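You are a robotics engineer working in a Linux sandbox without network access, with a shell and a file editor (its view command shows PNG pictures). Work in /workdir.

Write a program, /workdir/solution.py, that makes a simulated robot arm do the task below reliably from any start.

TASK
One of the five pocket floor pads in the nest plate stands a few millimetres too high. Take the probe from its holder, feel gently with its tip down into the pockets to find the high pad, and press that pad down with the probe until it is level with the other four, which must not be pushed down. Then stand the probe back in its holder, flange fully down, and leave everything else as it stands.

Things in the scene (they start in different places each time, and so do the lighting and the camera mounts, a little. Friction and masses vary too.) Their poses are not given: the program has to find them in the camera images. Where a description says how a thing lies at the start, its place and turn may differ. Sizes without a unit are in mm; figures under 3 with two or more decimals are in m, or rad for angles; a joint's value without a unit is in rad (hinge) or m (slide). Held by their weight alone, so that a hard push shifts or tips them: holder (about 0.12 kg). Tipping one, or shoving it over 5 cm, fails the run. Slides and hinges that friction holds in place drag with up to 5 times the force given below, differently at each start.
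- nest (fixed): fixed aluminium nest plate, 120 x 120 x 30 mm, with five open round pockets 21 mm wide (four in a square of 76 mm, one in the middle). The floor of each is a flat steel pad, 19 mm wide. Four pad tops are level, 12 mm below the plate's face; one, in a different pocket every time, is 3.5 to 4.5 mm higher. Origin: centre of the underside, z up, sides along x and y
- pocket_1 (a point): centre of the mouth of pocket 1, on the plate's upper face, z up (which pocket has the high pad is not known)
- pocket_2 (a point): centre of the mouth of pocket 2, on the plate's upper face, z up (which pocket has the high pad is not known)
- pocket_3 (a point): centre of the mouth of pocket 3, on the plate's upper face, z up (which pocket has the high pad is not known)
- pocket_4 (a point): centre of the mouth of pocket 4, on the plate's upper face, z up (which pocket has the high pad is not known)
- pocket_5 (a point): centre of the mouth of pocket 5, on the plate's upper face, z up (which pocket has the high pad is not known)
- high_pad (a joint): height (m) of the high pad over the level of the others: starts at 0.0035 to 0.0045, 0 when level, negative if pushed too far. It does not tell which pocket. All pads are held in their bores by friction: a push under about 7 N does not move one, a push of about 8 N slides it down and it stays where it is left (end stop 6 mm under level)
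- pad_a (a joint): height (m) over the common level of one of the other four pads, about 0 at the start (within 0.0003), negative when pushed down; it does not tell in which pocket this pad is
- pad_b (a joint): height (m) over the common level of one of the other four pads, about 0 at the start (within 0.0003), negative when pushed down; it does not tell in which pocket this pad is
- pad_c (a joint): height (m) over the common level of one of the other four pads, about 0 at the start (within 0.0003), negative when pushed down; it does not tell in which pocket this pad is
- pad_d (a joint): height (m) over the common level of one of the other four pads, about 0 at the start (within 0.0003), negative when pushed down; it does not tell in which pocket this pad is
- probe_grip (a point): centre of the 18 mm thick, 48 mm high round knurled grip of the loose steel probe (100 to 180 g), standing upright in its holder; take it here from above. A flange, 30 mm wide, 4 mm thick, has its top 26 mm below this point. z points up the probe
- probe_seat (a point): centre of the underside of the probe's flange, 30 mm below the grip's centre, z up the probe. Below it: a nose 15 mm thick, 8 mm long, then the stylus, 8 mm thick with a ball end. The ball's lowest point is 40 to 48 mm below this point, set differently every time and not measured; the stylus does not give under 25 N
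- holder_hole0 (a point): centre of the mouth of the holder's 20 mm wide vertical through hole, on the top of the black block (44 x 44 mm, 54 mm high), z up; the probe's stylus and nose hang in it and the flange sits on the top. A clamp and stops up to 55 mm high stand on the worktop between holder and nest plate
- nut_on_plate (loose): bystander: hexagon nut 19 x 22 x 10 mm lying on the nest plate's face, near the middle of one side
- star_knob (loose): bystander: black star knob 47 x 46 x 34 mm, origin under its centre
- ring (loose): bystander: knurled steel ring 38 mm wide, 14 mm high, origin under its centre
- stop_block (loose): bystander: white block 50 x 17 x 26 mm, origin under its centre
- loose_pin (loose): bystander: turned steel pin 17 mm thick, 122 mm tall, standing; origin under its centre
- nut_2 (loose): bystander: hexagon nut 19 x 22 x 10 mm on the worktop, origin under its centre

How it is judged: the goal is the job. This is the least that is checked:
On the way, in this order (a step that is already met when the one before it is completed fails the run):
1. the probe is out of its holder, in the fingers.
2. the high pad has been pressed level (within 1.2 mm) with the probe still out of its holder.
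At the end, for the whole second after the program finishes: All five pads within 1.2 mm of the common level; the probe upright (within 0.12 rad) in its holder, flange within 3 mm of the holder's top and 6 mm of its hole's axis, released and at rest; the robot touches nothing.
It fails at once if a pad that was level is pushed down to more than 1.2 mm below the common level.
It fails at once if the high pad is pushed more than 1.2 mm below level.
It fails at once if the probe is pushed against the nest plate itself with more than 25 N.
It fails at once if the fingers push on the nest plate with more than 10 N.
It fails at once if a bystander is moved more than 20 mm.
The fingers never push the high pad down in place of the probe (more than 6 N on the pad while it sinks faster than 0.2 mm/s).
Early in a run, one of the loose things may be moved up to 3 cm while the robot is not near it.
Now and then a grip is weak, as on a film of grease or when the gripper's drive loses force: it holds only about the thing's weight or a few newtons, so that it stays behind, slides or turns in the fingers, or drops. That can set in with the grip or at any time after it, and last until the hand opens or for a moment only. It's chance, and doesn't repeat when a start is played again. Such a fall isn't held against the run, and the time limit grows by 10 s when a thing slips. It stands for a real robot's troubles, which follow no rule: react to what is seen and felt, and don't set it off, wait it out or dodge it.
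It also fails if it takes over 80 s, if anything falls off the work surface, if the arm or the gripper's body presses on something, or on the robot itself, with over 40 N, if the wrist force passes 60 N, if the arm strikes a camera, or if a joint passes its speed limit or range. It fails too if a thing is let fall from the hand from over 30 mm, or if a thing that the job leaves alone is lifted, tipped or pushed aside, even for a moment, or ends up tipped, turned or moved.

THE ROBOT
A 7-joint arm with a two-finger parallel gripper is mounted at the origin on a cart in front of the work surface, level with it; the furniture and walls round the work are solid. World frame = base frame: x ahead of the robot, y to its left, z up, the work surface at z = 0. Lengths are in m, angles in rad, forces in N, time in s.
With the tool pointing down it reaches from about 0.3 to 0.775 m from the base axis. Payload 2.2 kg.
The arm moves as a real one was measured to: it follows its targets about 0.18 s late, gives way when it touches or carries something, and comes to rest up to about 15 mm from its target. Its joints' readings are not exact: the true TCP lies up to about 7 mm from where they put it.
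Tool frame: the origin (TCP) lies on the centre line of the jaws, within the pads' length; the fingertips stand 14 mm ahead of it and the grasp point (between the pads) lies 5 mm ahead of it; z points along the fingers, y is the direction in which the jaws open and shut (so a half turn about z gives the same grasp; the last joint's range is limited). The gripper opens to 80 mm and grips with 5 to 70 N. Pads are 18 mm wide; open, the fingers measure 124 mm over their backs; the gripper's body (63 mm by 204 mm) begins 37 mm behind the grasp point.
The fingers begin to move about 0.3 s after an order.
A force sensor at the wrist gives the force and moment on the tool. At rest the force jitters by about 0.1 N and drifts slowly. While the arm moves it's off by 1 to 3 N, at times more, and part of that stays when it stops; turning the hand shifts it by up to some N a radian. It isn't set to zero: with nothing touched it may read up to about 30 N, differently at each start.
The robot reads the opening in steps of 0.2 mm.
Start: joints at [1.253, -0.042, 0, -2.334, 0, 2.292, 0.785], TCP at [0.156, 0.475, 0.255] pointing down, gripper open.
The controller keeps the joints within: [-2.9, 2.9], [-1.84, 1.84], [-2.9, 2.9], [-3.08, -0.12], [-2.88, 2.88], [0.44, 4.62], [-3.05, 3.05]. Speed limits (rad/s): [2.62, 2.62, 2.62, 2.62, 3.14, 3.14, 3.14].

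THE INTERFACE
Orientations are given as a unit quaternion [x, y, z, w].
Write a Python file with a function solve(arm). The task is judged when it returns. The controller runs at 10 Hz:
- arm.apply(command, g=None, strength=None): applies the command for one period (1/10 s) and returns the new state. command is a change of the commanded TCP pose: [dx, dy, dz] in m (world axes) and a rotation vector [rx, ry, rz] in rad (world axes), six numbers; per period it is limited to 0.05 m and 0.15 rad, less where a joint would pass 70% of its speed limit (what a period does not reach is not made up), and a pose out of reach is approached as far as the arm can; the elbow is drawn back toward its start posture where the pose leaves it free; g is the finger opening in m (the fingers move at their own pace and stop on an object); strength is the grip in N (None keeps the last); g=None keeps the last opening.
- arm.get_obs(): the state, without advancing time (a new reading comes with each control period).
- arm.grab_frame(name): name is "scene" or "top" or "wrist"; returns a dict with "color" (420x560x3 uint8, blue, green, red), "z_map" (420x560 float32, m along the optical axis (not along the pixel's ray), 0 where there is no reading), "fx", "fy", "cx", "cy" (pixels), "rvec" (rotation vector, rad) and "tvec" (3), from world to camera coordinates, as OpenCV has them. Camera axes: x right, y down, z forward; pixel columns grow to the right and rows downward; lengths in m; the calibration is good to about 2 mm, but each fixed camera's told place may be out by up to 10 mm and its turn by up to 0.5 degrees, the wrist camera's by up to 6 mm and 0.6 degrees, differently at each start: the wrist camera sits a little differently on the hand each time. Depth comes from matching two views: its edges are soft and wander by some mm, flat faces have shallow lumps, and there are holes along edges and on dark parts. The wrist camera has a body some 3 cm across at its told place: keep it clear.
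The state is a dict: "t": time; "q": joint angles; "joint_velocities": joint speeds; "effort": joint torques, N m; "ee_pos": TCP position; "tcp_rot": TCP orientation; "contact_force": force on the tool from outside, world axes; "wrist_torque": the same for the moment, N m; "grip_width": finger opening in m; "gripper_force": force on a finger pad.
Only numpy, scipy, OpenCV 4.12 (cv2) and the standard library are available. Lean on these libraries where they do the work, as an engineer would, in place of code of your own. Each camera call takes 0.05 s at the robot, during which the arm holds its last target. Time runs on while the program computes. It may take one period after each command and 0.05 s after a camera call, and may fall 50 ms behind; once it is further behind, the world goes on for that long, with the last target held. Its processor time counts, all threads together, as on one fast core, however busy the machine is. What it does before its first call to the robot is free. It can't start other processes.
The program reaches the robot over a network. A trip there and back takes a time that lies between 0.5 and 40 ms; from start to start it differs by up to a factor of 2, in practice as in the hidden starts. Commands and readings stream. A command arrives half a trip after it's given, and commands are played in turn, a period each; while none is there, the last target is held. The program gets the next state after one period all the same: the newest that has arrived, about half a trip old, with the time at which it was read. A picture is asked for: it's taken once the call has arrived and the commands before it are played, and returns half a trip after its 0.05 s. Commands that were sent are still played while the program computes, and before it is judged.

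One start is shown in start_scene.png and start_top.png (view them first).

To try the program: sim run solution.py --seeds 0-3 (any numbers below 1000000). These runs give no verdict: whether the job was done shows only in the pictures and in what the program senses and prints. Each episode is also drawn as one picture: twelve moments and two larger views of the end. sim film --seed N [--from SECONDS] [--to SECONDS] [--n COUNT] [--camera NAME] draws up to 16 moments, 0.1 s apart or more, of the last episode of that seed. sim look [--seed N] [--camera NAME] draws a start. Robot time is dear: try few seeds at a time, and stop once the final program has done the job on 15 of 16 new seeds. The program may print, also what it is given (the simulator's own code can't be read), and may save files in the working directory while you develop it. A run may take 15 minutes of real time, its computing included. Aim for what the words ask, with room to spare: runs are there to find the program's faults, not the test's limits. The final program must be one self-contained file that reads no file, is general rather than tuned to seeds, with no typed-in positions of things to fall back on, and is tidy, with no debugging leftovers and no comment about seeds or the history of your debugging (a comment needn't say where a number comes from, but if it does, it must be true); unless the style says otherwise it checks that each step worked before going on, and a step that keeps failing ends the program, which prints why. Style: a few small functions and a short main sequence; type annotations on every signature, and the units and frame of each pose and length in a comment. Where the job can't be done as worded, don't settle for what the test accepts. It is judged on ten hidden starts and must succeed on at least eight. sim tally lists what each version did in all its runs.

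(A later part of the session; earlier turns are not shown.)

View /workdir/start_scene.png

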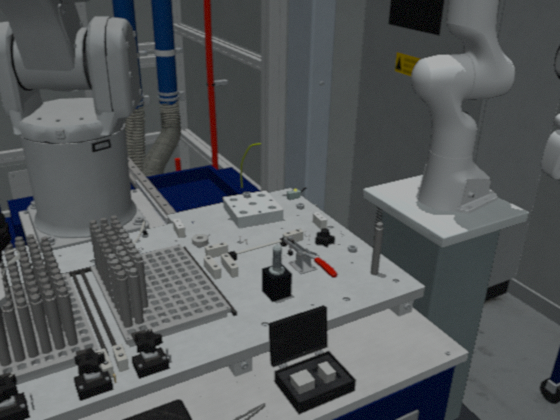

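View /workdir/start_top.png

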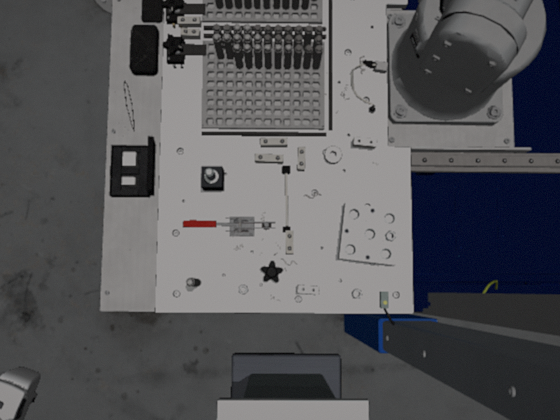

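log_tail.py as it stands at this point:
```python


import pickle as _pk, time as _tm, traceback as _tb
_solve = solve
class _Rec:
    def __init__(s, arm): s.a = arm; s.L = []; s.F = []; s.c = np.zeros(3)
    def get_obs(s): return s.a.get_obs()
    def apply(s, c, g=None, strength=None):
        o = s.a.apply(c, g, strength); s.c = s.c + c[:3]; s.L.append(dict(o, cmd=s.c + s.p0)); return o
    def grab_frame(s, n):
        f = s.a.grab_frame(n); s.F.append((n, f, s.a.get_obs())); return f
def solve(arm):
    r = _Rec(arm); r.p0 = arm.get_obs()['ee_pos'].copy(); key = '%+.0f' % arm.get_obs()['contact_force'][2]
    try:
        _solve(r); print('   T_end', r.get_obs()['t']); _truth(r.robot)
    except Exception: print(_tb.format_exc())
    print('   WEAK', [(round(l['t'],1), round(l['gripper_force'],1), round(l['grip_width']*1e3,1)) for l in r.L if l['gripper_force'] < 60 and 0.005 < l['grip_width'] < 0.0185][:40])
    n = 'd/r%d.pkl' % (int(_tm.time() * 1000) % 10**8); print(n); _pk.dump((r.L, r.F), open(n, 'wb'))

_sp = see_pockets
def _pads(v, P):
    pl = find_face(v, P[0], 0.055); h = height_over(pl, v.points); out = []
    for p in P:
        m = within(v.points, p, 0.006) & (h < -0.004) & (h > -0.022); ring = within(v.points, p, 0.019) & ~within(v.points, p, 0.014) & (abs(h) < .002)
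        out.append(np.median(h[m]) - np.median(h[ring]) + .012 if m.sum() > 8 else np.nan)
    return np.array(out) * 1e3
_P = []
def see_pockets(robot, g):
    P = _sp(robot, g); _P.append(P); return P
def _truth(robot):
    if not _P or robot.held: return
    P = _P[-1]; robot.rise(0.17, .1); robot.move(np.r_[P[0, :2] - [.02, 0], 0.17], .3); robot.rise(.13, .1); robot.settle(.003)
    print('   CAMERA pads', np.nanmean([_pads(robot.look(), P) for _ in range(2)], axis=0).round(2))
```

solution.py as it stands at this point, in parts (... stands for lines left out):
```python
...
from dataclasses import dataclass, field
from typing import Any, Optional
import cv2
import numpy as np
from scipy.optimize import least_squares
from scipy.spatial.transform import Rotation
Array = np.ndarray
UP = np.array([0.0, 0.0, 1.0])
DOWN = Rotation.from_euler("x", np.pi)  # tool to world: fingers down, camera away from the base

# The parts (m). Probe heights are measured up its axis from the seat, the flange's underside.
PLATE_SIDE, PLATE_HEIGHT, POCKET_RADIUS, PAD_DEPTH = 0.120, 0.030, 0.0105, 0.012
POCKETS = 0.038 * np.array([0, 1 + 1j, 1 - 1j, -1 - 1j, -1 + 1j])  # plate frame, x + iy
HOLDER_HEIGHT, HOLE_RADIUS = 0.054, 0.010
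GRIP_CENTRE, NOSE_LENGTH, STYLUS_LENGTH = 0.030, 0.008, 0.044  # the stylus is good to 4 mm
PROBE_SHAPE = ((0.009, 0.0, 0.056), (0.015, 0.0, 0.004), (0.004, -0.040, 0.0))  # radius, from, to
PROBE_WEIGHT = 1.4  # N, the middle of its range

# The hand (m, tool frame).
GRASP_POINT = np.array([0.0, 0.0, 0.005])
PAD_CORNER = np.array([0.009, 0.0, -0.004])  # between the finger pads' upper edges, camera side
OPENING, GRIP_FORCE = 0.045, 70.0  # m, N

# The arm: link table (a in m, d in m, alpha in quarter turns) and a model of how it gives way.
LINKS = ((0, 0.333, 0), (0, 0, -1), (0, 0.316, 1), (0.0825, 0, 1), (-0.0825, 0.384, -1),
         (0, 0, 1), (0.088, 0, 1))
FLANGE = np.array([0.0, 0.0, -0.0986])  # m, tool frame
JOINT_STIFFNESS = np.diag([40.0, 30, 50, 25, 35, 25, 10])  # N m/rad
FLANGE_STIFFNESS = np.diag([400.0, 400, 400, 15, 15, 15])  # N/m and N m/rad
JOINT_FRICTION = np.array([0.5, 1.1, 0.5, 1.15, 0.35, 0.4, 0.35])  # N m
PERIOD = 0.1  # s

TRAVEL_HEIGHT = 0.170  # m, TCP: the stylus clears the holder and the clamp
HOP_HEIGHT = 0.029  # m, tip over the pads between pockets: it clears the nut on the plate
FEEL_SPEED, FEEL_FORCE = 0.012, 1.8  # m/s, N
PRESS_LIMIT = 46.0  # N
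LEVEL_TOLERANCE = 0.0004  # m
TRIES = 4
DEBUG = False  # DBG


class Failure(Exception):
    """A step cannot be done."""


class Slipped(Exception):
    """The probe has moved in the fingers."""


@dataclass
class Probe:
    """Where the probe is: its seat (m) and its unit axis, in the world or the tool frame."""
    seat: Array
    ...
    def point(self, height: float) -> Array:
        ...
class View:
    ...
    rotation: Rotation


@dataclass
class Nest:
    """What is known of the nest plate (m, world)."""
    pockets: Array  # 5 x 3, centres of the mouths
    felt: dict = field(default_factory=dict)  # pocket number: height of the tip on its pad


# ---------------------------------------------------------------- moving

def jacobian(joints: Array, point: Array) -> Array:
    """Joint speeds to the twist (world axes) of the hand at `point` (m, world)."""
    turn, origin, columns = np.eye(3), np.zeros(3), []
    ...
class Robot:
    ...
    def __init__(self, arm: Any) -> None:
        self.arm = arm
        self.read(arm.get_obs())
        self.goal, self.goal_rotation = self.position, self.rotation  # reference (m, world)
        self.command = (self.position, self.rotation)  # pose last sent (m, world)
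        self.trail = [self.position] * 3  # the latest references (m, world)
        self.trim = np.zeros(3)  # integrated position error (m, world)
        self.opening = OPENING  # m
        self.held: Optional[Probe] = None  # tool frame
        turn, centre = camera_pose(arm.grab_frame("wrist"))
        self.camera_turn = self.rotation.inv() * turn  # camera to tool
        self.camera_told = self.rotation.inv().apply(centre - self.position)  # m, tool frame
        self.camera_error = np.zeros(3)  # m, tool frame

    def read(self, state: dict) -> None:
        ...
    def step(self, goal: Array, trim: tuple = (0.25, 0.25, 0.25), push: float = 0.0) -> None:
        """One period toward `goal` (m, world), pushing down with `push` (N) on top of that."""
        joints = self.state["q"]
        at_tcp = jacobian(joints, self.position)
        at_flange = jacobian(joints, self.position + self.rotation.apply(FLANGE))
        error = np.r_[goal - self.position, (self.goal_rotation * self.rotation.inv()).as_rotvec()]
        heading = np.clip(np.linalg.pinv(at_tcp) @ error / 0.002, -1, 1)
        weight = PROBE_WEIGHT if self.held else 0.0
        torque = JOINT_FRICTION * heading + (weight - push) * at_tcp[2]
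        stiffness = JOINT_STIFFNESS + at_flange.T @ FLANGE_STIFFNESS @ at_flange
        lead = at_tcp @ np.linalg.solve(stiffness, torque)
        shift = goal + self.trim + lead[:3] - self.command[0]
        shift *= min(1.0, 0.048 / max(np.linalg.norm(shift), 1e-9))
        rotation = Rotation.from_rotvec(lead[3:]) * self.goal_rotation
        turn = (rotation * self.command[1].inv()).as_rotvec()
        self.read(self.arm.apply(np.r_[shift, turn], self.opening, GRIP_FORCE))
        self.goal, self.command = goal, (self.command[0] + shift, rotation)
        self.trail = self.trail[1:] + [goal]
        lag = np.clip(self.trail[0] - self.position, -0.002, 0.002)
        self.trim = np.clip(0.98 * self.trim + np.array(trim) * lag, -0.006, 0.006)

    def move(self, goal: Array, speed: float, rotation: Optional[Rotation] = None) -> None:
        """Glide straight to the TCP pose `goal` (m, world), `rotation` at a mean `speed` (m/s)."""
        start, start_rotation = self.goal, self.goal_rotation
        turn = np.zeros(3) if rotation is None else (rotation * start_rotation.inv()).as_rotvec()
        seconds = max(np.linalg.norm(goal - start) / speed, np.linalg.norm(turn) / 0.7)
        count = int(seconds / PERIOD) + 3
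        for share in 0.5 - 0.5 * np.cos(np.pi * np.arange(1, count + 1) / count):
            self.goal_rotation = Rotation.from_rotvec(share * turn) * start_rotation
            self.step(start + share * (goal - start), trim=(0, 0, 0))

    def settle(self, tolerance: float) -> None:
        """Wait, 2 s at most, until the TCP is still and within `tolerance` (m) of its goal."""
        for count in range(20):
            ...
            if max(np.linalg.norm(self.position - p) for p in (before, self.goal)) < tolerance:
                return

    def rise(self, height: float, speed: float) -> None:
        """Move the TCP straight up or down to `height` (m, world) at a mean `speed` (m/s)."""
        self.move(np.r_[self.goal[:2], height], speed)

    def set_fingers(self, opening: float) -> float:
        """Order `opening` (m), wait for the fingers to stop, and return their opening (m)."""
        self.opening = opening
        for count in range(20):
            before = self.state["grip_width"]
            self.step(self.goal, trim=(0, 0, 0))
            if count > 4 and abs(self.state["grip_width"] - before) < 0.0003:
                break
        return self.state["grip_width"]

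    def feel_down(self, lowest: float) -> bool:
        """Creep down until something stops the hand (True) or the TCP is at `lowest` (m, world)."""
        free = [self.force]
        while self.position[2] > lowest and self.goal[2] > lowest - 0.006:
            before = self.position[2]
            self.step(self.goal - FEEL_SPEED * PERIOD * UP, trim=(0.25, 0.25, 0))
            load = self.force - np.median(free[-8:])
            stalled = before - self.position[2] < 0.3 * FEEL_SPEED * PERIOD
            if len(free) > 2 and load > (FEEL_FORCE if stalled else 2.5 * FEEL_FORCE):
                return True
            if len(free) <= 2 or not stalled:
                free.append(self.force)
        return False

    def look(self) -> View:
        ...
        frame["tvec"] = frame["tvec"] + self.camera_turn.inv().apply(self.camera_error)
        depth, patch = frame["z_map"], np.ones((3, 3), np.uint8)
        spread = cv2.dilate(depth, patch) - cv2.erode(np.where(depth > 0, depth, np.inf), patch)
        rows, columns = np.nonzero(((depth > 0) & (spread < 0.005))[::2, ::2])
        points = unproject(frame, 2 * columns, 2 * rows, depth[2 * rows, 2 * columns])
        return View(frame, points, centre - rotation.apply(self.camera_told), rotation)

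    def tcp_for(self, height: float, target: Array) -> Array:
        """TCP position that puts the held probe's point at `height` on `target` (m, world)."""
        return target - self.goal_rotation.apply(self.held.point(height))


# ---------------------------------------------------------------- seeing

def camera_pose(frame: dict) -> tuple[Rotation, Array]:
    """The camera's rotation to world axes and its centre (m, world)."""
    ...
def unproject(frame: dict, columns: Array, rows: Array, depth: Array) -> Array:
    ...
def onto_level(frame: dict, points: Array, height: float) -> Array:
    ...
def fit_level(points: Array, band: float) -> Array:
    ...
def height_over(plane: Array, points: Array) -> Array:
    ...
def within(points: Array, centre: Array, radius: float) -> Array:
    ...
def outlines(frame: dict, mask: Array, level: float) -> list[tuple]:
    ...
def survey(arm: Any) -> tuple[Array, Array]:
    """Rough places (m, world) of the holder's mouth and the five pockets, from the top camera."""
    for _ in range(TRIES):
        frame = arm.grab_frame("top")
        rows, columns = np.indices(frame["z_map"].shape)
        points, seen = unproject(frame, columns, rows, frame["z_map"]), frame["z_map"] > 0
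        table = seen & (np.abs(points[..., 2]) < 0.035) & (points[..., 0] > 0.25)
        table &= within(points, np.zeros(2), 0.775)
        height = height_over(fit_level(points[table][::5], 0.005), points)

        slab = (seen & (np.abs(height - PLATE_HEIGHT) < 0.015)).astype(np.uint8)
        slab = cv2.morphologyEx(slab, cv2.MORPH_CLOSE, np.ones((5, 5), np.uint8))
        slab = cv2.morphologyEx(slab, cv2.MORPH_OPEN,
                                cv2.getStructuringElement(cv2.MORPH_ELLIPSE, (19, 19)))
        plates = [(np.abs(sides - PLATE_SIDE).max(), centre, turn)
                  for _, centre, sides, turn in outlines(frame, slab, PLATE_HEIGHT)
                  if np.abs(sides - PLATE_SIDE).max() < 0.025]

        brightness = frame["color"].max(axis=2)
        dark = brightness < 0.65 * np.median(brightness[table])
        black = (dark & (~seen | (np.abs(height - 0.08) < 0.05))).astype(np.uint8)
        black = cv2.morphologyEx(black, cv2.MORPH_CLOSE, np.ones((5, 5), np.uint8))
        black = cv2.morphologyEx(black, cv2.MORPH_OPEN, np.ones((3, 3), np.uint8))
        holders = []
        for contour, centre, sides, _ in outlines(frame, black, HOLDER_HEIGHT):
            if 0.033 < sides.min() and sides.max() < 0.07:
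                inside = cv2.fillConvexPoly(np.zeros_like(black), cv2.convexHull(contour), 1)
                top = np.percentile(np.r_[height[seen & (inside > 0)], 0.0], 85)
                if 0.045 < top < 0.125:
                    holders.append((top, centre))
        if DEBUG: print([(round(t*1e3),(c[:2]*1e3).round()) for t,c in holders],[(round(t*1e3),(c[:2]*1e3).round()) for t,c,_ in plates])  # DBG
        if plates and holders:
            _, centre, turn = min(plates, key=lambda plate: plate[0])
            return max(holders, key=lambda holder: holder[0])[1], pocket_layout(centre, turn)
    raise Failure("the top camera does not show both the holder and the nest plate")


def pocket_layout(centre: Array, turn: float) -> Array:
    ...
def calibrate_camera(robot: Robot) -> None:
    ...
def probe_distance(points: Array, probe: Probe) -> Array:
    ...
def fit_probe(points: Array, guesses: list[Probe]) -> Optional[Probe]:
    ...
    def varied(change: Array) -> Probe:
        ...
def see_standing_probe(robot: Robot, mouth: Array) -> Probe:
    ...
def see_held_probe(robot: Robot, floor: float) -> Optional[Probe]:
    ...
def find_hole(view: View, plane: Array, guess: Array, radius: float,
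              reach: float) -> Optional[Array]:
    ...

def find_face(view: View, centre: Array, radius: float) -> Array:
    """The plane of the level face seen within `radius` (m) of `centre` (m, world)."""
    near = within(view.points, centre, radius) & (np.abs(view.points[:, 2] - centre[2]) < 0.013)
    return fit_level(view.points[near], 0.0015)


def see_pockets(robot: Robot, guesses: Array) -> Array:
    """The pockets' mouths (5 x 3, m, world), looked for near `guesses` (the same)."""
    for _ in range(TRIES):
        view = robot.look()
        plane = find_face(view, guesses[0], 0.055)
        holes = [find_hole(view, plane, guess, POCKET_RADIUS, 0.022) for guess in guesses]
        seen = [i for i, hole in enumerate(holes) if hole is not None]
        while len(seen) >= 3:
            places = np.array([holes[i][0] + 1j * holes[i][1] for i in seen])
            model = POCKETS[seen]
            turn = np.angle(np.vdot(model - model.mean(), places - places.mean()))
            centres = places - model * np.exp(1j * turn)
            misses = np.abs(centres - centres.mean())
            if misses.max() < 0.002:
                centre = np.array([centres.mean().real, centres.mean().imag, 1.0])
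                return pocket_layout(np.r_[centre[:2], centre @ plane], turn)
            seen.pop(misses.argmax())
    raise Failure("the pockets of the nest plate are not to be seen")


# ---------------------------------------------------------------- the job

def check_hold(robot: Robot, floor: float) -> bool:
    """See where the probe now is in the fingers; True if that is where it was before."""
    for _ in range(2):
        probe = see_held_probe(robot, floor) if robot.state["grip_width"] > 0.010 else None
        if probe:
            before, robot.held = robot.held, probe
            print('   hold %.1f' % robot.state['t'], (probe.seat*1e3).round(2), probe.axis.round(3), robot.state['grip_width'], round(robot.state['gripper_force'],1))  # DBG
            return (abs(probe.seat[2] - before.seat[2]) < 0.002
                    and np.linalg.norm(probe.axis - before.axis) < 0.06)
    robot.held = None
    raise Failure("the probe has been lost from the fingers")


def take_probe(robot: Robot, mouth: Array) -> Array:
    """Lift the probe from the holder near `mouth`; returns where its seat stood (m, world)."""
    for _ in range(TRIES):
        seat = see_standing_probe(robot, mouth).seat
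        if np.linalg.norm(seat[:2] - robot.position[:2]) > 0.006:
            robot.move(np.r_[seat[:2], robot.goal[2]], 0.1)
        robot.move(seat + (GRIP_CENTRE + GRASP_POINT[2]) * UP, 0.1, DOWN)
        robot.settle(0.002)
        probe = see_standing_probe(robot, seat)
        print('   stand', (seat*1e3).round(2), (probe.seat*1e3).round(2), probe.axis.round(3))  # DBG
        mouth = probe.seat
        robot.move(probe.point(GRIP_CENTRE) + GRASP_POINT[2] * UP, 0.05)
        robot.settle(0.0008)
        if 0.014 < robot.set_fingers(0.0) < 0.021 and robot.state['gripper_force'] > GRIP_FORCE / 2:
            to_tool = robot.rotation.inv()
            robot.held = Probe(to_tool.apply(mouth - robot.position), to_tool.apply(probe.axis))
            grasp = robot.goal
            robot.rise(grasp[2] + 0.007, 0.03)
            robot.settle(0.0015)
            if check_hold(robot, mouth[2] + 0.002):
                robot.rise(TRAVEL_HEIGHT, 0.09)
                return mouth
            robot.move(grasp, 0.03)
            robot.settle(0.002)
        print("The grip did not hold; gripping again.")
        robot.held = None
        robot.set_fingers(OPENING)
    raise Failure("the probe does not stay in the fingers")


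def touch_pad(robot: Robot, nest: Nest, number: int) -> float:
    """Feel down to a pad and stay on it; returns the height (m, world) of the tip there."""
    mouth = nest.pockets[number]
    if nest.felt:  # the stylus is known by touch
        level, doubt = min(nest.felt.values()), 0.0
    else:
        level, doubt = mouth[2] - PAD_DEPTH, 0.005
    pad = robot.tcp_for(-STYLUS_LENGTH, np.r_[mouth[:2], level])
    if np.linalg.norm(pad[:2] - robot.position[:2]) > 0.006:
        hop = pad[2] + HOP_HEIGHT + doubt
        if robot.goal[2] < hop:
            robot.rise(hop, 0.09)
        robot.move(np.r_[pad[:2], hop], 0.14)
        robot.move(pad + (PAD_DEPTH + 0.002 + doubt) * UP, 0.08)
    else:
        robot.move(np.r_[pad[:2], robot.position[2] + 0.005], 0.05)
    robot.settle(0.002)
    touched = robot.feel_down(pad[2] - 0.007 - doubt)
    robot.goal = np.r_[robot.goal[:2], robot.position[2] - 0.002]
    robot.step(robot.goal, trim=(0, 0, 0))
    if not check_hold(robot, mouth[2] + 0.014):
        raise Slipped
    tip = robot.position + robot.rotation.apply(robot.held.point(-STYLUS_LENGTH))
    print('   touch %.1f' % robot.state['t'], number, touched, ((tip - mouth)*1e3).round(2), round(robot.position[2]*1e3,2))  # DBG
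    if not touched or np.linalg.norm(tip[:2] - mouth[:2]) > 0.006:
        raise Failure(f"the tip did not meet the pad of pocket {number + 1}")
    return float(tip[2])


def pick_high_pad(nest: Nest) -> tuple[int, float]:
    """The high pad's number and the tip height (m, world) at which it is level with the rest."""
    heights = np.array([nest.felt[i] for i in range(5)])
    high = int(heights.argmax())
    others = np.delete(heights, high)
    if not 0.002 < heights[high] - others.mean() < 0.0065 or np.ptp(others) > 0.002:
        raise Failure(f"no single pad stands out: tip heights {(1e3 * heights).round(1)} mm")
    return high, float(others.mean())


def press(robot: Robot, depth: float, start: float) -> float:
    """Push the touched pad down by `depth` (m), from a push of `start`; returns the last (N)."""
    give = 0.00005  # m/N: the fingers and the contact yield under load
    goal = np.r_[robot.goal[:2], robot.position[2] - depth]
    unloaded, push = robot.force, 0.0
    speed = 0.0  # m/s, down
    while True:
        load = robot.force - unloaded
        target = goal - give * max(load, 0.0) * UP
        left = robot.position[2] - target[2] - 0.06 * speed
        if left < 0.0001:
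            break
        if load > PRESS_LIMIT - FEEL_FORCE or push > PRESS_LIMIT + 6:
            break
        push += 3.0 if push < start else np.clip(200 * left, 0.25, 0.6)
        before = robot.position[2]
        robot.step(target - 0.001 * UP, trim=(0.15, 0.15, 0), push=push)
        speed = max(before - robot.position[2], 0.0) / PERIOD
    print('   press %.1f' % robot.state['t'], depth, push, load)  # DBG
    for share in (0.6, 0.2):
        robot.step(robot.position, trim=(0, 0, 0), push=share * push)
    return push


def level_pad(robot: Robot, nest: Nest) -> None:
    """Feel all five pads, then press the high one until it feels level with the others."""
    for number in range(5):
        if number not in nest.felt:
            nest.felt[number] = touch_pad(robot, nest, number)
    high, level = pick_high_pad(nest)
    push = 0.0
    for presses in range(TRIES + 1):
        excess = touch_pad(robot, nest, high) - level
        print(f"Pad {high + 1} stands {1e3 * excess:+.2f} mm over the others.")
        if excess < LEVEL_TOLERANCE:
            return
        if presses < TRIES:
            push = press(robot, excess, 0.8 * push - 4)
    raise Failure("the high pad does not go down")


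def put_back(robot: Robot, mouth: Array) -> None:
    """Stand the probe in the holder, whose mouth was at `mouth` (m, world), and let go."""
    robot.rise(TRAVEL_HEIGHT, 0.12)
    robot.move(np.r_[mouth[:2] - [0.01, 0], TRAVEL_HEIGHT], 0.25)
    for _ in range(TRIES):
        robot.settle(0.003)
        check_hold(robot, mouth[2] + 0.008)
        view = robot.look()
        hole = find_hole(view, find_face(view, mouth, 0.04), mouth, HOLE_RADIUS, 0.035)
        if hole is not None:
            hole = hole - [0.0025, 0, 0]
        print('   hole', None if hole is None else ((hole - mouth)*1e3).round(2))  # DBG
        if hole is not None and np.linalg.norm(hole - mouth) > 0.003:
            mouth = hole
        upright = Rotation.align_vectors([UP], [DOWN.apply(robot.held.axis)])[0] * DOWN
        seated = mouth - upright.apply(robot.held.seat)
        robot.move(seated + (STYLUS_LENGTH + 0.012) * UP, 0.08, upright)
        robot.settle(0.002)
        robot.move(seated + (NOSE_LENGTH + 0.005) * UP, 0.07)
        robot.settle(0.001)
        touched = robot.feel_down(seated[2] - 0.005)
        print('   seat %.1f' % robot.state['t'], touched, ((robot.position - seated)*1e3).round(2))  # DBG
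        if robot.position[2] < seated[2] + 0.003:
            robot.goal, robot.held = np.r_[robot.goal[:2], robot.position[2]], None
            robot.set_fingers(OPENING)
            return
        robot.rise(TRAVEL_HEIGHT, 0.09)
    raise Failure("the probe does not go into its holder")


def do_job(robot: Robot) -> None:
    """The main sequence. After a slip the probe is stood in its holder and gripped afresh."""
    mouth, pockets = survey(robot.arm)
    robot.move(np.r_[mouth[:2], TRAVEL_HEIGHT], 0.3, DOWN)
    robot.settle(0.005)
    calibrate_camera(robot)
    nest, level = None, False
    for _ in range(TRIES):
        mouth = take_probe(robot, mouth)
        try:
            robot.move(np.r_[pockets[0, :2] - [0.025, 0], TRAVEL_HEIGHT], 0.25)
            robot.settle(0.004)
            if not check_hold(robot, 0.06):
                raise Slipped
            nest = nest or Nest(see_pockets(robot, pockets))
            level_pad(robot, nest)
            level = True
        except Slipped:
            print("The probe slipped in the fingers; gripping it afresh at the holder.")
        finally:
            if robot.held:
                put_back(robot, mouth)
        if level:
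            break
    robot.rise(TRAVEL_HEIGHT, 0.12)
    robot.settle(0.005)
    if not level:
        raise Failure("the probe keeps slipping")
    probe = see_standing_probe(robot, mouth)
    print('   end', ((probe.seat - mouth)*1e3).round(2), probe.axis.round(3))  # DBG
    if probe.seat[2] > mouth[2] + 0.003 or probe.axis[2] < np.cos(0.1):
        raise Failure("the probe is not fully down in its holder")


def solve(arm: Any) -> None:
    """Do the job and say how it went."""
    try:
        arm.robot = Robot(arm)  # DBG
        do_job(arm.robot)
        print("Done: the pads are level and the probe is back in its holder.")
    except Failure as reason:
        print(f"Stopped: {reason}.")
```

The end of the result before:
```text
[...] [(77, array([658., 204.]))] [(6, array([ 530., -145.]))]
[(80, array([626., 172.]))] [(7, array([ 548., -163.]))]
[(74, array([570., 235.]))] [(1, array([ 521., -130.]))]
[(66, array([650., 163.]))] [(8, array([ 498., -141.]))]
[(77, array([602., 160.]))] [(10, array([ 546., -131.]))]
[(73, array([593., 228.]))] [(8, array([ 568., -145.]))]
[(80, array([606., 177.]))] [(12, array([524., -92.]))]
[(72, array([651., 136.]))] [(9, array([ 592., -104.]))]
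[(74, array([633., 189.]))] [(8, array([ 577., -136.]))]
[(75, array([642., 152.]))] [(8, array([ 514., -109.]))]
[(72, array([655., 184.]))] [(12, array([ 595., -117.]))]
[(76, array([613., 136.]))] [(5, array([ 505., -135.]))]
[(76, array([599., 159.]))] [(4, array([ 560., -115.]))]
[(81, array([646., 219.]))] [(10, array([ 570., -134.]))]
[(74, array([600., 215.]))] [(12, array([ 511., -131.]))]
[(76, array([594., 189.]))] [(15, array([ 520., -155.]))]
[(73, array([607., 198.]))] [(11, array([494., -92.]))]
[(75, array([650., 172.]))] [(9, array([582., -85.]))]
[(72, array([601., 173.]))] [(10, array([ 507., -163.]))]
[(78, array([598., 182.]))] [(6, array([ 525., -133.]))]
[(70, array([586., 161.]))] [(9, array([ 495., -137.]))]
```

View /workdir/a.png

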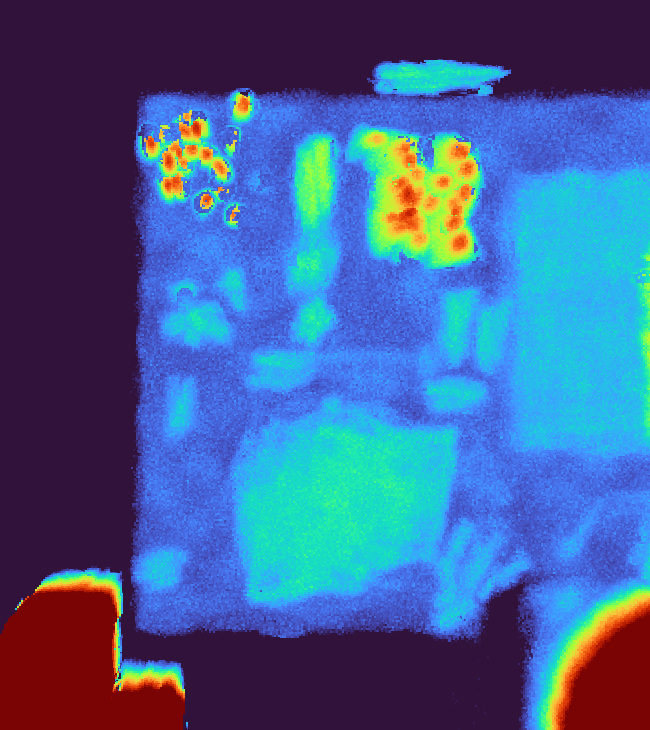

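```bash
cd /workdir; python3 - <<'E'
s=open('solution.py').read()
head=s[:s.index("# ---------------------------------------------------------------- the job")]
head=head.replace("""        if DEBUG: print([(round(t*1e3),(c[:2]*1e3).round()) for t,c in holders],[(round(t*1e3),(c[:2]*1e3).round()) for t,c,_ in plates])  # DBG\n""","").replace("DEBUG = False  # DBG\n","")
def rep(a,b):
    global head
    assert a in head,a
    head=head.replace(a,b)
rep('''    """The probe has moved in the fingers."""''','''    """The grip has gone weak, or the probe has moved in the fingers."""''')
rep("""    felt: dict = field(default_factory=dict)  # pocket number: height of the tip on its pad
""","""    felt: dict = field(default_factory=dict)  # pocket index: height of the tip on its pad
    seen: bool = False  # the pockets come from the wrist camera, not the rough survey
    level: bool = False
""")
rep("""        self.held: Optional[Probe] = None  # tool frame
""","""        self.held: Optional[Probe] = None  # tool frame
        self.alert = False  # whether a loss of grip force interrupts the motion
        self.unloaded = self.force  # N, the reading with the probe hanging free
""")
rep("""-0.006, 0.006)

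""","""-0.006, 0.006)
        if self.alert and not self.grips_firmly():
            raise Slipped

    def grips_firmly(self) -> bool:
        \"\"\"Whether the fingers are shut on something as thick as the probe's grip, with force.\"\"\"
        return (0.014 < self.state["grip_width"] < 0.021
                and self.state["gripper_force"] > GRIP_FORCE / 2)

    def halt(self) -> None:
        \"\"\"Stop where the hand is now, and stop pushing.\"\"\"
        self.alert = False
        self.step(self.position, trim=(0, 0, 0))

""")
rep('''    def set_fingers(self, opening: float) -> float:
        """Order `opening` (m), wait for the fingers to stop, and return their opening (m)."""''','''    def set_fingers(self, opening: float) -> None:
        """Order `opening` (m) and wait for the fingers to stop."""''')
rep("""                break
        return self.state["grip_width"]
""","""                return
""")
a=head.index("    def feel_down(");b=head.index("    def look(")
head=head[:a]+'''    def feel_down(self, lowest: float) -> None:
        """Creep down until something stops the hand or the TCP is at `lowest` (m, world)."""
        free = [self.force]  # N, readings while the hand sinks freely
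        while self.position[2] > lowest and self.goal[2] > lowest - 0.006:
            before = self.position[2]
            self.step(self.goal - FEEL_SPEED * PERIOD * UP, trim=(0.25, 0.25, 0))
            stalled = len(free) > 2 and before - self.position[2] < 0.3 * FEEL_SPEED * PERIOD
            self.unloaded = float(np.median(free[-8:]))
            if self.force - self.unloaded > (FEEL_FORCE if stalled else SAFE_FORCE):
                break
            if not stalled:
                free.append(self.force)
        self.step(np.r_[self.goal[:2], self.position[2] - 0.002], trim=(0, 0, 0))

'''+head[b:]
rep('''    def tcp_for(self, height: float, target: Array) -> Array:
        """TCP position that puts the held probe's point at `height` on `target` (m, world)."""
        return target - self.goal_rotation.apply(self.held.point(height))
''','''    def on_probe(self, height: float) -> Array:
        """Where the held probe's point `height` (m) over its seat is now (m, world)."""
        return self.position + self.rotation.apply(self.held.point(height))

    def tcp_for_tip(self, tip: Array) -> Array:
        """The TCP position (m, world) that puts the held probe's tip at `tip` (m, world)."""
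        return tip - self.goal_rotation.apply(self.held.point(-STYLUS_LENGTH))
''')
rep("TRAVEL_HEIGHT = 0.170","TRAVEL_HEIGHT = 0.175")
rep("""PRESS_LIMIT = 46.0  # N
""","""SAFE_FORCE = 4.5  # N: well short of moving a pad
STYLUS_FORCE, PRESS_LIMIT = 25.0, 44.0  # N: the stylus may give over the first
""")
rep("""OPENING, GRIP_FORCE""","""PALM = -0.032  # z at which the gripper's body begins
OPENING, GRIP_FORCE""")
rep("""PROBE_SHAPE = ((0.009, 0.0, 0.056), (0.015, 0.0, 0.004), (0.004, -0.040, 0.0))  # radius, from, to""",
"""PROBE_TOP = 0.056
PROBE_SHAPE = ((0.009, 0, PROBE_TOP), (0.015, 0, 0.004), (0.004, -0.040, 0))  # radius, from, to""")
rep('''def see_pockets(''','''def see_mouth(robot: Robot, guess: Array) -> Optional[Array]:
    """The empty holder's mouth (m, world), looked for near `guess` (m, world)."""
    view = robot.look()
    hole = find_hole(view, find_face(view, guess, 0.04), guess, HOLE_RADIUS, 0.035)
    # Soft depth edges show this deep hole about 2.5 mm too near the camera.
    return None if hole is None else hole - view.rotation.apply([0.0025, 0, 0])


def see_pockets(''')
job='''# ---------------------------------------------------------------- the job

def check_hold(robot: Robot, floor: float) -> bool:
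    """Look for the probe in the fingers, above `floor` (m, world); True if it has not moved."""
    if robot.state["grip_width"] < 0.010:
        robot.held = None
        return False
    probe = see_held_probe(robot, floor) or see_held_probe(robot, floor)
    if probe is None:
        return False
    before, robot.held = robot.held, probe
    print('   hold %.1f' % robot.state['t'], (probe.seat*1e3).round(2), probe.axis.round(3), robot.state['grip_width'], round(robot.state['gripper_force'],1))  # DBG
    return (abs(probe.seat[2] - before.seat[2]) < 0.002
            and np.linalg.norm(probe.axis - before.axis) < 0.06)


def require_hold(robot: Robot, floor: float) -> None:
    """Raise Slipped unless the probe, seen above `floor` (m, world), is held as before."""
    if not check_hold(robot, floor):
        raise Slipped


def straddle_probe(robot: Robot, mouth: Array) -> Probe:
    """Centre the open fingers on the grip of the probe near `mouth`; returns it (m, world)."""
    seat = see_standing_probe(robot, mouth).seat
    if not within(seat, robot.position, 0.006):
        robot.move(np.r_[seat[:2], robot.goal[2]], 0.1)
    robot.move(seat + (GRIP_CENTRE + GRASP_POINT[2]) * UP, 0.1, DOWN)
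    robot.settle(0.002)
    probe = see_standing_probe(robot, seat)
    print('   stand', ((seat-mouth)*1e3).round(2), (probe.seat*1e3).round(2), probe.axis.round(3))  # DBG
    robot.move(probe.point(GRIP_CENTRE) + GRASP_POINT[2] * UP, 0.05)
    robot.settle(0.0008)
    return probe


def take_probe(robot: Robot, mouth: Array) -> Array:
    """Lift the probe from the holder near `mouth`; returns where its seat stood (m, world)."""
    for _ in range(TRIES):
        probe = straddle_probe(robot, mouth)
        mouth, grasp, to_tool = probe.seat, robot.goal, robot.rotation.inv()
        robot.set_fingers(0.0)
        robot.held = Probe(to_tool.apply(mouth - robot.position), to_tool.apply(probe.axis))
        robot.alert = True
        try:
            robot.rise(grasp[2] + 0.007, 0.03)
            robot.settle(0.002)
            require_hold(robot, mouth[2] + 0.002)
            robot.rise(TRAVEL_HEIGHT, 0.09)
            return mouth
        except Slipped:
            print("The grip did not hold; gripping again.")
            robot.alert, robot.held = False, None
            robot.move(grasp, 0.08)
            robot.set_fingers(OPENING)
    raise Failure("the probe does not stay in the fingers")


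def locate_nest(robot: Robot, nest: Nest) -> None:
    """Carry the probe to the nest plate and find the pockets with the wrist camera."""
    robot.rise(TRAVEL_HEIGHT, 0.12)
    robot.move(np.r_[nest.pockets[0, :2] - [0.025, 0], TRAVEL_HEIGHT], 0.25)
    robot.settle(0.004)
    robot.unloaded = robot.force
    nest.pockets, nest.seen = see_pockets(robot, nest.pockets), True
    require_hold(robot, nest.pockets[0, 2] + 0.014)


def tip_level(nest: Nest) -> tuple[float, float]:
    """The height (m, world) at which to expect the tip on a pad, and the doubt in it (m)."""
    return (min(nest.felt.values()), 0.0) if nest.felt else (nest.pockets[0, 2] - PAD_DEPTH, 0.005)


def touch_pad(robot: Robot, nest: Nest, index: int) -> float:
    """Feel down to a pad and stay on it; returns the height (m, world) of the tip there."""
    mouth, (level, doubt) = nest.pockets[index], tip_level(nest)
    pad = robot.tcp_for_tip(np.r_[mouth[:2], level])
    if within(pad, robot.position, 0.005):
        robot.move(np.r_[pad[:2], robot.position[2] + 0.005], 0.05)
    else:
        hop = pad[2] + HOP_HEIGHT + doubt
        if robot.goal[2] < hop:
            robot.rise(hop, 0.09)
        robot.move(np.r_[pad[:2], hop], 0.14)
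        require_hold(robot, mouth[2] + 0.014)
        robot.move(pad + (PAD_DEPTH + 0.002 + doubt) * UP, 0.08)
    robot.settle(0.002)
    robot.feel_down(pad[2] - 0.007 - doubt)
    require_hold(robot, mouth[2] + 0.014)
    print('   touch %.1f' % robot.state['t'], index, ((robot.on_probe(-STYLUS_LENGTH) - mouth)*1e3).round(2), round(robot.force - robot.unloaded, 1))  # DBG
    return float(robot.on_probe(-STYLUS_LENGTH)[2])


def find_high_pad(robot: Robot, nest: Nest) -> tuple[int, float]:
    """Feel the five pads; returns the high one and the tip's height (m, world) on the others."""
    for _ in range(2):
        if not nest.felt or not within(robot.position, nest.pockets[0], PLATE_SIDE):
            locate_nest(robot, nest)
        for index in range(5):
            if index not in nest.felt:
                nest.felt[index] = touch_pad(robot, nest, index)
        heights = np.array([nest.felt[index] for index in range(5)])
        high = int(heights.argmax())
        others = np.delete(heights, high)
        if 0.002 < heights[high] - others.mean() < 0.006 and np.ptp(others) < 0.0018:
            return high, float(others.mean())
        print(f"No single pad stands out: tip heights {(1e3 * heights).round(1)} mm.")
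        nest.felt.clear()
    raise Failure("the high pad cannot be told by touch")


def press(robot: Robot, depth: float, known: float) -> float:
    """Push the touched pad down by `depth` (m), quickly up to `known` (N); returns the push (N)."""
    give = 0.00005  # m/N: the fingers and the contact yield under load
    goal = np.r_[robot.goal[:2], robot.position[2] - depth]  # TCP (m, world)
    push, speed = 0.0, 0.0  # N and m/s, both downward
    while max(push - 6, robot.force - robot.unloaded) < PRESS_LIMIT:
        target = goal - give * max(robot.force - robot.unloaded - 2.5, 0.0) * UP
        left = robot.position[2] - target[2] - 0.07 * speed
        if left < 0.00015:
            break
        push += 3.0 if push < known else np.clip(200 * left, 0.25, 0.6)
        before = robot.position[2]
        robot.step(target - 0.001 * UP, trim=(0.15, 0.15, 0), push=push)
        speed = max(before - robot.position[2], 0.0) / PERIOD
    print('   press %.1f' % robot.state['t'], round(push, 1), round(robot.force - robot.unloaded, 1))  # DBG
    for share in (0.6, 0.2):
        robot.step(robot.position, trim=(0, 0, 0), push=share * push)
    return push


def level_pad(robot: Robot, nest: Nest) -> None:
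    """Find the high pad and press it until it feels level with the others."""
    high, level = find_high_pad(robot, nest)
    push, shortened = 0.0, 0.0  # N, and m by which the stylus has given
    for _ in range(TRIES + 1):
        excess = touch_pad(robot, nest, high) - level + shortened
        print(f"Pad {high + 1} stands {1e3 * excess:+.2f} mm over the others.")
        if not -0.0012 < excess < 0.006:
            raise Failure("the high pad is not at a height from which it can be pressed level")
        if excess < LEVEL_TOLERANCE:
            nest.level = True
            return
        push = press(robot, excess, 0.8 * push - 4)
        if push > STYLUS_FORCE:
            other = (high + 1) % 5
            shortened = nest.felt[other] - touch_pad(robot, nest, other)
    raise Failure("the high pad does not go down")


def regrip_on_pad(robot: Robot, nest: Nest) -> bool:
    """Stand a slipping probe on the nearest pad, steady it with the palm and grip it afresh."""
    robot.halt()
    floor = nest.pockets[0, 2] + 0.014  # m, world
    check_hold(robot, floor)
    if not (robot.held and nest.seen and within(robot.position, nest.pockets[0], PLATE_SIDE)):
        return False
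    tip, (level, doubt) = robot.on_probe(-STYLUS_LENGTH), tip_level(nest)
    mouth = min(nest.pockets, key=lambda pocket: np.linalg.norm(pocket - tip))
    over = robot.tcp_for_tip(np.r_[mouth[:2], level + 0.008 + doubt])
    if not within(tip, mouth, 0.004):
        robot.move(np.r_[over[:2], robot.goal[2]], 0.14)
    if robot.goal[2] > over[2]:
        robot.move(over, 0.1)
    for _ in range(70):
        if robot.force - robot.unloaded > SAFE_FORCE:
            break
        robot.step(robot.goal - FEEL_SPEED * PERIOD * UP, trim=(0.25, 0.25, 0))
    check_hold(robot, floor)
    if not robot.held or not within(robot.on_probe(-STYLUS_LENGTH), mouth, POCKET_RADIUS):
        return False
    if robot.held.point(PROBE_TOP)[2] > PALM + 0.002 or robot.held.axis[2] > -np.cos(0.1):
        return False
    robot.set_fingers(0.028)
    robot.set_fingers(0.0)
    check_hold(robot, floor)
    robot.alert = robot.grips_firmly()
    return robot.alert


def work_at_nest(robot: Robot, nest: Nest) -> None:
    """Level the pad; returns with that undone if the probe has to go back for a fresh grip."""
    for _ in range(TRIES):
        try:
            level_pad(robot, nest)
            return
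        except Slipped:
            print("The probe is slipping; gripping it afresh.")
            if not regrip_on_pad(robot, nest):
                return


def leave_nest(robot: Robot, nest: Nest) -> None:
    """Lift the probe to where its tip clears everything on the way to the holder."""
    for _ in range(2):
        try:
            robot.rise(travel_height(robot), 0.12)
            return
        except Slipped:
            regrip_on_pad(robot, nest)


def travel_height(robot: Robot) -> float:
    """TCP height (m, world) for crossing the worktop: more if the probe has slid down."""
    slid = robot.held.point(GRIP_CENTRE)[2] - GRASP_POINT[2] if robot.held else 0.0
    return TRAVEL_HEIGHT + max(slid, 0.0)


def insert_probe(robot: Robot, mouth: Array) -> bool:
    """Lower the probe, upright, into the hole at `mouth` (m, world); True if it is fully down."""
    upright = Rotation.align_vectors([UP], [DOWN.apply(robot.held.axis)])[0] * DOWN
    seated = mouth - upright.apply(robot.held.seat)  # TCP (m, world)
    robot.move(seated + (STYLUS_LENGTH + 0.012) * UP, 0.08, upright)
    robot.settle(0.002)
    robot.move(seated + (NOSE_LENGTH + 0.005) * UP, 0.07)
    robot.settle(0.001)
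    robot.feel_down(seated[2] - 0.005)
    check_hold(robot, mouth[2] + 0.002)
    if robot.held: print('   seat %.1f' % robot.state['t'], ((robot.on_probe(0) - mouth)*1e3).round(2))  # DBG
    return robot.held is None or robot.on_probe(0.0)[2] < mouth[2] + 0.003


def put_back(robot: Robot, mouth: Array) -> Array:
    """Stand the probe in the holder near `mouth` and let go; returns the mouth (m, world)."""
    robot.alert = False
    robot.move(np.r_[mouth[:2] - [0.01, 0], travel_height(robot)], 0.25)
    for attempt in range(TRIES):
        robot.settle(0.003)
        if robot.held:
            check_hold(robot, mouth[2] + 0.008)
        if robot.held:
            seen = see_mouth(robot, mouth)
            print('   hole', None if seen is None else ((seen - mouth)*1e3).round(2))  # DBG
            if seen is not None and (attempt or np.linalg.norm(seen - mouth) > 0.0025):
                mouth = seen
        if not robot.held or insert_probe(robot, mouth):
            robot.goal, robot.held = np.r_[robot.goal[:2], robot.position[2]], None
            robot.set_fingers(OPENING)
            return mouth
        robot.rise(travel_height(robot), 0.09)
    raise Failure("the probe does not go into its holder")


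def is_seated(robot: Robot, mouth: Array) -> bool:
    """Whether the released probe stands upright with its flange on `mouth` (m, world)."""
    probe = see_standing_probe(robot, mouth)
    print('   end', ((probe.seat - mouth)*1e3).round(2), probe.axis.round(3))  # DBG
    return probe.seat[2] < mouth[2] + 0.0025 and probe.axis[2] > np.cos(0.1)


def do_job(robot: Robot) -> None:
    """The main sequence; it goes round again if the probe needs a fresh grip in its holder."""
    mouth, pockets = survey(robot.arm)
    mouth = mouth + robot.arm.shift  # DBG
    nest = Nest(pockets)
    robot.move(np.r_[mouth[:2], TRAVEL_HEIGHT], 0.3, DOWN)
    robot.settle(0.005)
    calibrate_camera(robot)
    for _ in range(TRIES):
        mouth = take_probe(robot, mouth)
        try:
            if not nest.level:
                work_at_nest(robot, nest)
        finally:
            leave_nest(robot, nest)
            mouth = put_back(robot, mouth)
        if nest.level and is_seated(robot, mouth):
            robot.rise(TRAVEL_HEIGHT, 0.12)
            robot.settle(0.005)
            return
    raise Failure("the probe keeps slipping or will not stand in its holder")


def solve(arm: Any) -> None:
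    """Do the job and say how it went."""
    try:
        arm.robot = Robot(arm); do_job(arm.robot)  # DBG
        do_job(Robot(arm))  # FINAL
        print("Done: the pads are level and the probe is back in its holder.")
    except Failure as reason:
        print(f"Stopped: {reason}.")
'''
open('dev.py','w').write(head+job)
t=open('log_tail.py').read()
t=t.replace("s.c = np.zeros(3)\n","s.c = np.zeros(3); s.shift = np.array(SHIFT); s.weak = 0\n")
t=t.replace("        o = s.a.apply(c, g, strength);","""        t = s.a.get_obs()['t']
        if s.weak == 0 and WEAK(s, t): s.weak = 1; s.t0 = t; print('   INJECT', t, s.a.get_obs()['ee_pos'].round(3))
        if s.weak == 1 and (g > 0.02 or t > s.t0 + SPAN): s.weak = 2
        if s.weak == 1: g, strength = GAP, 5.0
        o = s.a.apply(c, g, strength);""")
t=t.replace("[:40])","[::4][:14])")
open('log_tail.py','w').write(t)
E
cat > mk.sh <<'E'
# usage: mk.sh 'python overrides'
grep -v "# FINAL" dev.py > t.py
printf '\nSHIFT=[0,0,0];WEAK=lambda s,t:False;SPAN=99;GAP=0.0178\n%s\n' "$1" >> t.py; cat log_tail.py >> t.py
grep -v "# DBG" dev.py | sed 's/  # FINAL//' > solution.py
E
bash mk.sh "SHIFT=[.025,.02,0];WEAK=lambda s,t:t>16 and s.a.get_obs()['ee_pos'][2]<.106"; sim run t.py --seeds 15 | grep -v drawn
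bash mk.sh "SHIFT=[-.025,-.02,0];WEAK=lambda s,t:t>20 and s.a.get_obs()['ee_pos'][2]>.118"; sim run t.py --seeds 23 | grep -v drawn
```

```text
seed 15: ran (67.71 s, 0.06 s of it while the program computed)
  peaks (forces smoothed over 0.04 s; joint_speed as a share of its limit): {'wrist_N': 10.6, 'joint_speed': 0.25}
  printed:
       stand [-1.470e+01 -3.062e+01 -2.000e-02] [607.89 150.55  54.1 ] [-0.014  0.005  1.   ]
       hold 7.5 [-0.13  0.07 34.74] [-0.003  0.002 -1.   ] 0.016748 70.0
       hold 10.5 [ 0.   -0.09 34.73] [-0.008  0.006 -1.   ] 0.016748 70.0
       hold 11.2 [ 0.1  -0.05 34.79] [-0.013  0.001 -1.   ] 0.016748 70.0
       hold 14.1 [-0.06  0.11 34.76] [-0.006 -0.003 -1.   ] 0.016748 70.0
       touch 14.1 0 [  0.33  -0.58 -11.82] 2.5
       hold 15.3 [-0.04 -0.08 34.74] [-0.009  0.    -1.   ] 0.016748 70.0
       INJECT 17.0667 [ 0.541 -0.076  0.105]
    The probe is slipping; gripping it afresh.
       hold 17.3 [-6.000e-02  1.000e-02  3.502e+01] [-0.005  0.003 -1.   ] 0.017854 5.0
       hold 18.8 [-1.22 -0.35 34.85] [ 0.031  0.015 -0.999] 0.017854 2.6
       hold 21.4 [-1.38 -0.13 34.86] [ 0.038  0.01  -0.999] 0.017854 2.6
       hole [-0.5   0.   -0.44]
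       hold 25.6 [-1.24 -0.12 34.74] [ 0.034  0.009 -0.999] 0.017854 2.6
       seat 25.6 [ 0.46 -0.18  0.1 ]
       stand [ 0.66 -0.03  0.03] [608.78 150.22  53.93] [-0.013  0.001  1.   ]
       hold 29.6 [ 0.24 -0.05 34.81] [-0.001  0.004 -1.   ] 0.016748 70.0
       hold 32.8 [ 0.42 -0.2  34.83] [-0.008  0.008 -1.   ] 0.016748 70.0
       hold 33.6 [ 0.4  -0.2  34.83] [-0.006  0.008 -1.   ] 0.016748 70.0
       hold 35.9 [ 0.23 -0.14 34.8 ] [-0.001  0.004 -1.   ] 0.016748 70.0
       touch 35.9 1 [ -0.41  -0.27 -11.72] 2.3
       hold 37.4 [ 0.46 -0.12 34.9 ] [-0.008  0.001 -1.   ] 0.016748 70.0
       hold 39.8 [ 0.27 -0.24 34.81] [-0.004  0.008 -1.   ] 0.016748 70.0
       touch 39.8 2 [  0.58   0.33 -11.35] 2.2
       hold 41.3 [ 0.42 -0.16 34.84] [-0.007  0.006 -1.   ] 0.016748 70.0
       hold 43.3 [ 0.35 -0.16 34.86] [-0.004  0.007 -1.   ] 0.016748 70.0
       touch 43.3 3 [ 0.67 -0.1  -7.47] 2.1
       hold 44.7 [ 0.5  -0.13 34.88] [-0.009  0.005 -1.   ] 0.016748 70.0
       hold 47.0 [ 0.29 -0.1  34.82] [-0.003  0.005 -1.   ] 0.016748 70.0
       touch 47.0 4 [  0.15  -0.02 -11.51] 2.3
       hold 48.5 [ 0.47 -0.28 34.8 ] [-0.009  0.013 -1.   ] 0.016748 70.0
       hold 50.6 [ 0.12 -0.26 34.71] [ 0.003  0.01  -1.   ] 0.016748 70.0
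       touch 50.6 3 [-0.18  0.42 -7.36] 2.4
    Pad 4 stands +4.21 mm over the others.
       press 52.8 12.1 11.8
       hold 54.3 [ 0.35  0.07 34.84] [-0.004  0.001 -1.   ] 0.016748 70.0
       touch 54.3 3 [  0.59  -0.66 -11.52] 2.1
    Pad 4 stands +0.06 mm over the others.
       hold 57.0 [ 0.45 -0.16 34.84] [-0.007  0.007 -1.   ] 0.016748 70.0
       hole [-1.5   0.5  -0.36]
       hold 61.6 [ 0.41 -0.14 34.79] [-0.006  0.008 -1.   ] 0.016748 70.0
       seat 61.6 [ 0.72 -0.01  0.11]
       end [ 0.93 -0.01 -0.01] [-0.012 -0.     1.   ]
    Done: the pads are level and the probe is back in its holder.
       T_end 63.8417
       CAMERA pads [-0.22 -0.17  0.12 -0.05  0.12]
       WEAK [(17.2, 5.0, 17.9), (17.6, 2.9, 17.9), (18.0, 2.7, 17.9), (18.4, 2.6, 17.9), (18.8, 2.6, 17.9), (19.3, 2.6, 17.9), (19.7, 2.6, 17.9), (20.1, 2.6, 17.9), (20.5, 2.6, 17.9), (20.9, 2.6, 17.9), (21.3, 2.6, 17.9), (21.8, 2.6, 17.9), (22.2, 2.6, 17.9), (22.6, 2.6, 17.9)]
    d/r19407208.pkl
1 run
seed 23: ran (65.89 s, 0.12 s of it while the program computed)
  peaks (forces smoothed over 0.04 s; joint_speed as a share of its limit): {'wrist_N': 10.71, 'joint_speed': 0.23}
  printed:
       stand [31.3  24.33  0.06] [585.54 206.52  54.35] [-0.016  0.012  1.   ]
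       hold 7.2 [ 0.56  0.84 34.59] [-0.015 -0.008 -1.   ] 0.016748 70.0
       hold 10.5 [ 0.61  0.82 34.53] [-0.015 -0.012 -1.   ] 0.016748 70.0
       hold 11.2 [ 0.55  0.76 34.53] [-0.014 -0.009 -1.   ] 0.016748 70.0
       hold 13.8 [ 0.41  0.62 34.48] [-0.008 -0.007 -1.   ] 0.016748 70.0
       touch 13.8 0 [ 0.08  0.47 -9.13] 2.4
       hold 15.1 [ 0.59  0.67 34.49] [-0.015 -0.007 -1.   ] 0.016748 70.0
       hold 17.3 [ 0.53  0.63 34.49] [-0.012 -0.009 -1.   ] 0.016748 70.0
       touch 17.3 1 [ 0.91  0.4  -5.12] 2.2
       hold 18.7 [ 0.56  0.64 34.54] [-0.014 -0.008 -1.   ] 0.016748 70.0
       hold 21.1 [ 0.42  0.69 34.53] [-0.01  -0.008 -1.   ] 0.016748 70.0
       touch 21.1 2 [ 0.56 -0.11 -8.99] 2.5
       INJECT 21.7583 [ 0.544 -0.079  0.121]
    The probe is slipping; gripping it afresh.
       hold 22.0 [ 0.62  0.71 34.98] [-0.015 -0.006 -1.   ] 0.017854 5.0
       hold 24.0 [-0.57  0.55 34.7 ] [ 0.023 -0.002 -1.   ] 0.017854 2.6
       hold 26.9 [-0.64  0.63 34.76] [ 0.026 -0.001 -1.   ] 0.017854 2.6
       hole [ 0.    0.01 -0.14]
       hold 30.9 [-0.51  0.6  34.71] [ 0.02  -0.002 -1.   ] 0.017854 2.6
       seat 30.9 [0.48 0.05 0.07]
       stand [ 0.82  0.22 -0.09] [586.41 206.43  54.18] [-0.019  0.01   1.   ]
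       hold 34.7 [ 0.26  0.64 34.68] [-0.012 -0.003 -1.   ] 0.016748 70.0
       hold 38.0 [ 0.34  0.52 34.64] [-0.013 -0.002 -1.   ] 0.016748 70.0
       hold 38.9 [ 0.37  0.67 34.66] [-0.014 -0.004 -1.   ] 0.016748 70.0
       hold 41.3 [ 0.12  0.53 34.61] [-0.008 -0.    -1.   ] 0.016748 70.0
       touch 41.3 3 [-0.15  0.3  -9.02] 2.9
       hold 42.8 [ 0.31  0.6  34.63] [-0.012 -0.005 -1.   ] 0.016748 70.0
       hold 45.1 [ 0.22  0.69 34.61] [-0.011 -0.008 -1.   ] 0.016748 70.0
       touch 45.1 4 [ 0.5  -0.39 -9.01] 2.4
       hold 46.6 [ 0.34  0.77 34.61] [-0.014 -0.01  -1.   ] 0.016748 70.0
       hold 48.6 [ 0.25  0.59 34.65] [-0.012 -0.005 -1.   ] 0.016748 70.0
       touch 48.6 1 [ 0.25  0.56 -5.17] 2.3
    Pad 2 stands +3.84 mm over the others.
       press 50.7 11.4 11.2
       hold 52.2 [ 0.13  0.48 34.6 ] [-0.007 -0.003 -1.   ] 0.016748 70.0
       touch 52.2 1 [-0.17  0.22 -8.67] 2.7
    Pad 2 stands +0.34 mm over the others.
       hold 54.8 [ 0.36  0.7  34.64] [-0.015 -0.006 -1.   ] 0.016748 70.0
       hole [-1.    0.   -0.03]
       hold 59.6 [ 0.32  0.86 34.63] [-0.014 -0.01  -1.   ] 0.016748 70.0
       seat 59.6 [ 0.19 -0.26  0.23]
       end [ 0.36  0.23 -0.09] [-0.018  0.003  1.   ]
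    Done: the pads are level and the probe is back in its holder.
       T_end 61.825
       CAMERA pads [0.25 0.78 0.28 0.23 0.55]
       WEAK [(21.9, 5.0, 17.9), (22.3, 2.8, 17.9), (22.7, 2.6, 17.9), (23.1, 2.6, 17.9), (23.5, 2.6, 17.9), (23.9, 2.6, 17.9), (24.4, 2.6, 17.9), (24.8, 2.6, 17.9), (25.2, 2.6, 17.9), (25.6, 2.6, 17.9), (26.0, 2.6, 17.9), (26.4, 2.6, 17.9), (26.8, 2.6, 17.9), (27.3, 2.6, 17.9)]
    d/r19535894.pkl
1 run
```

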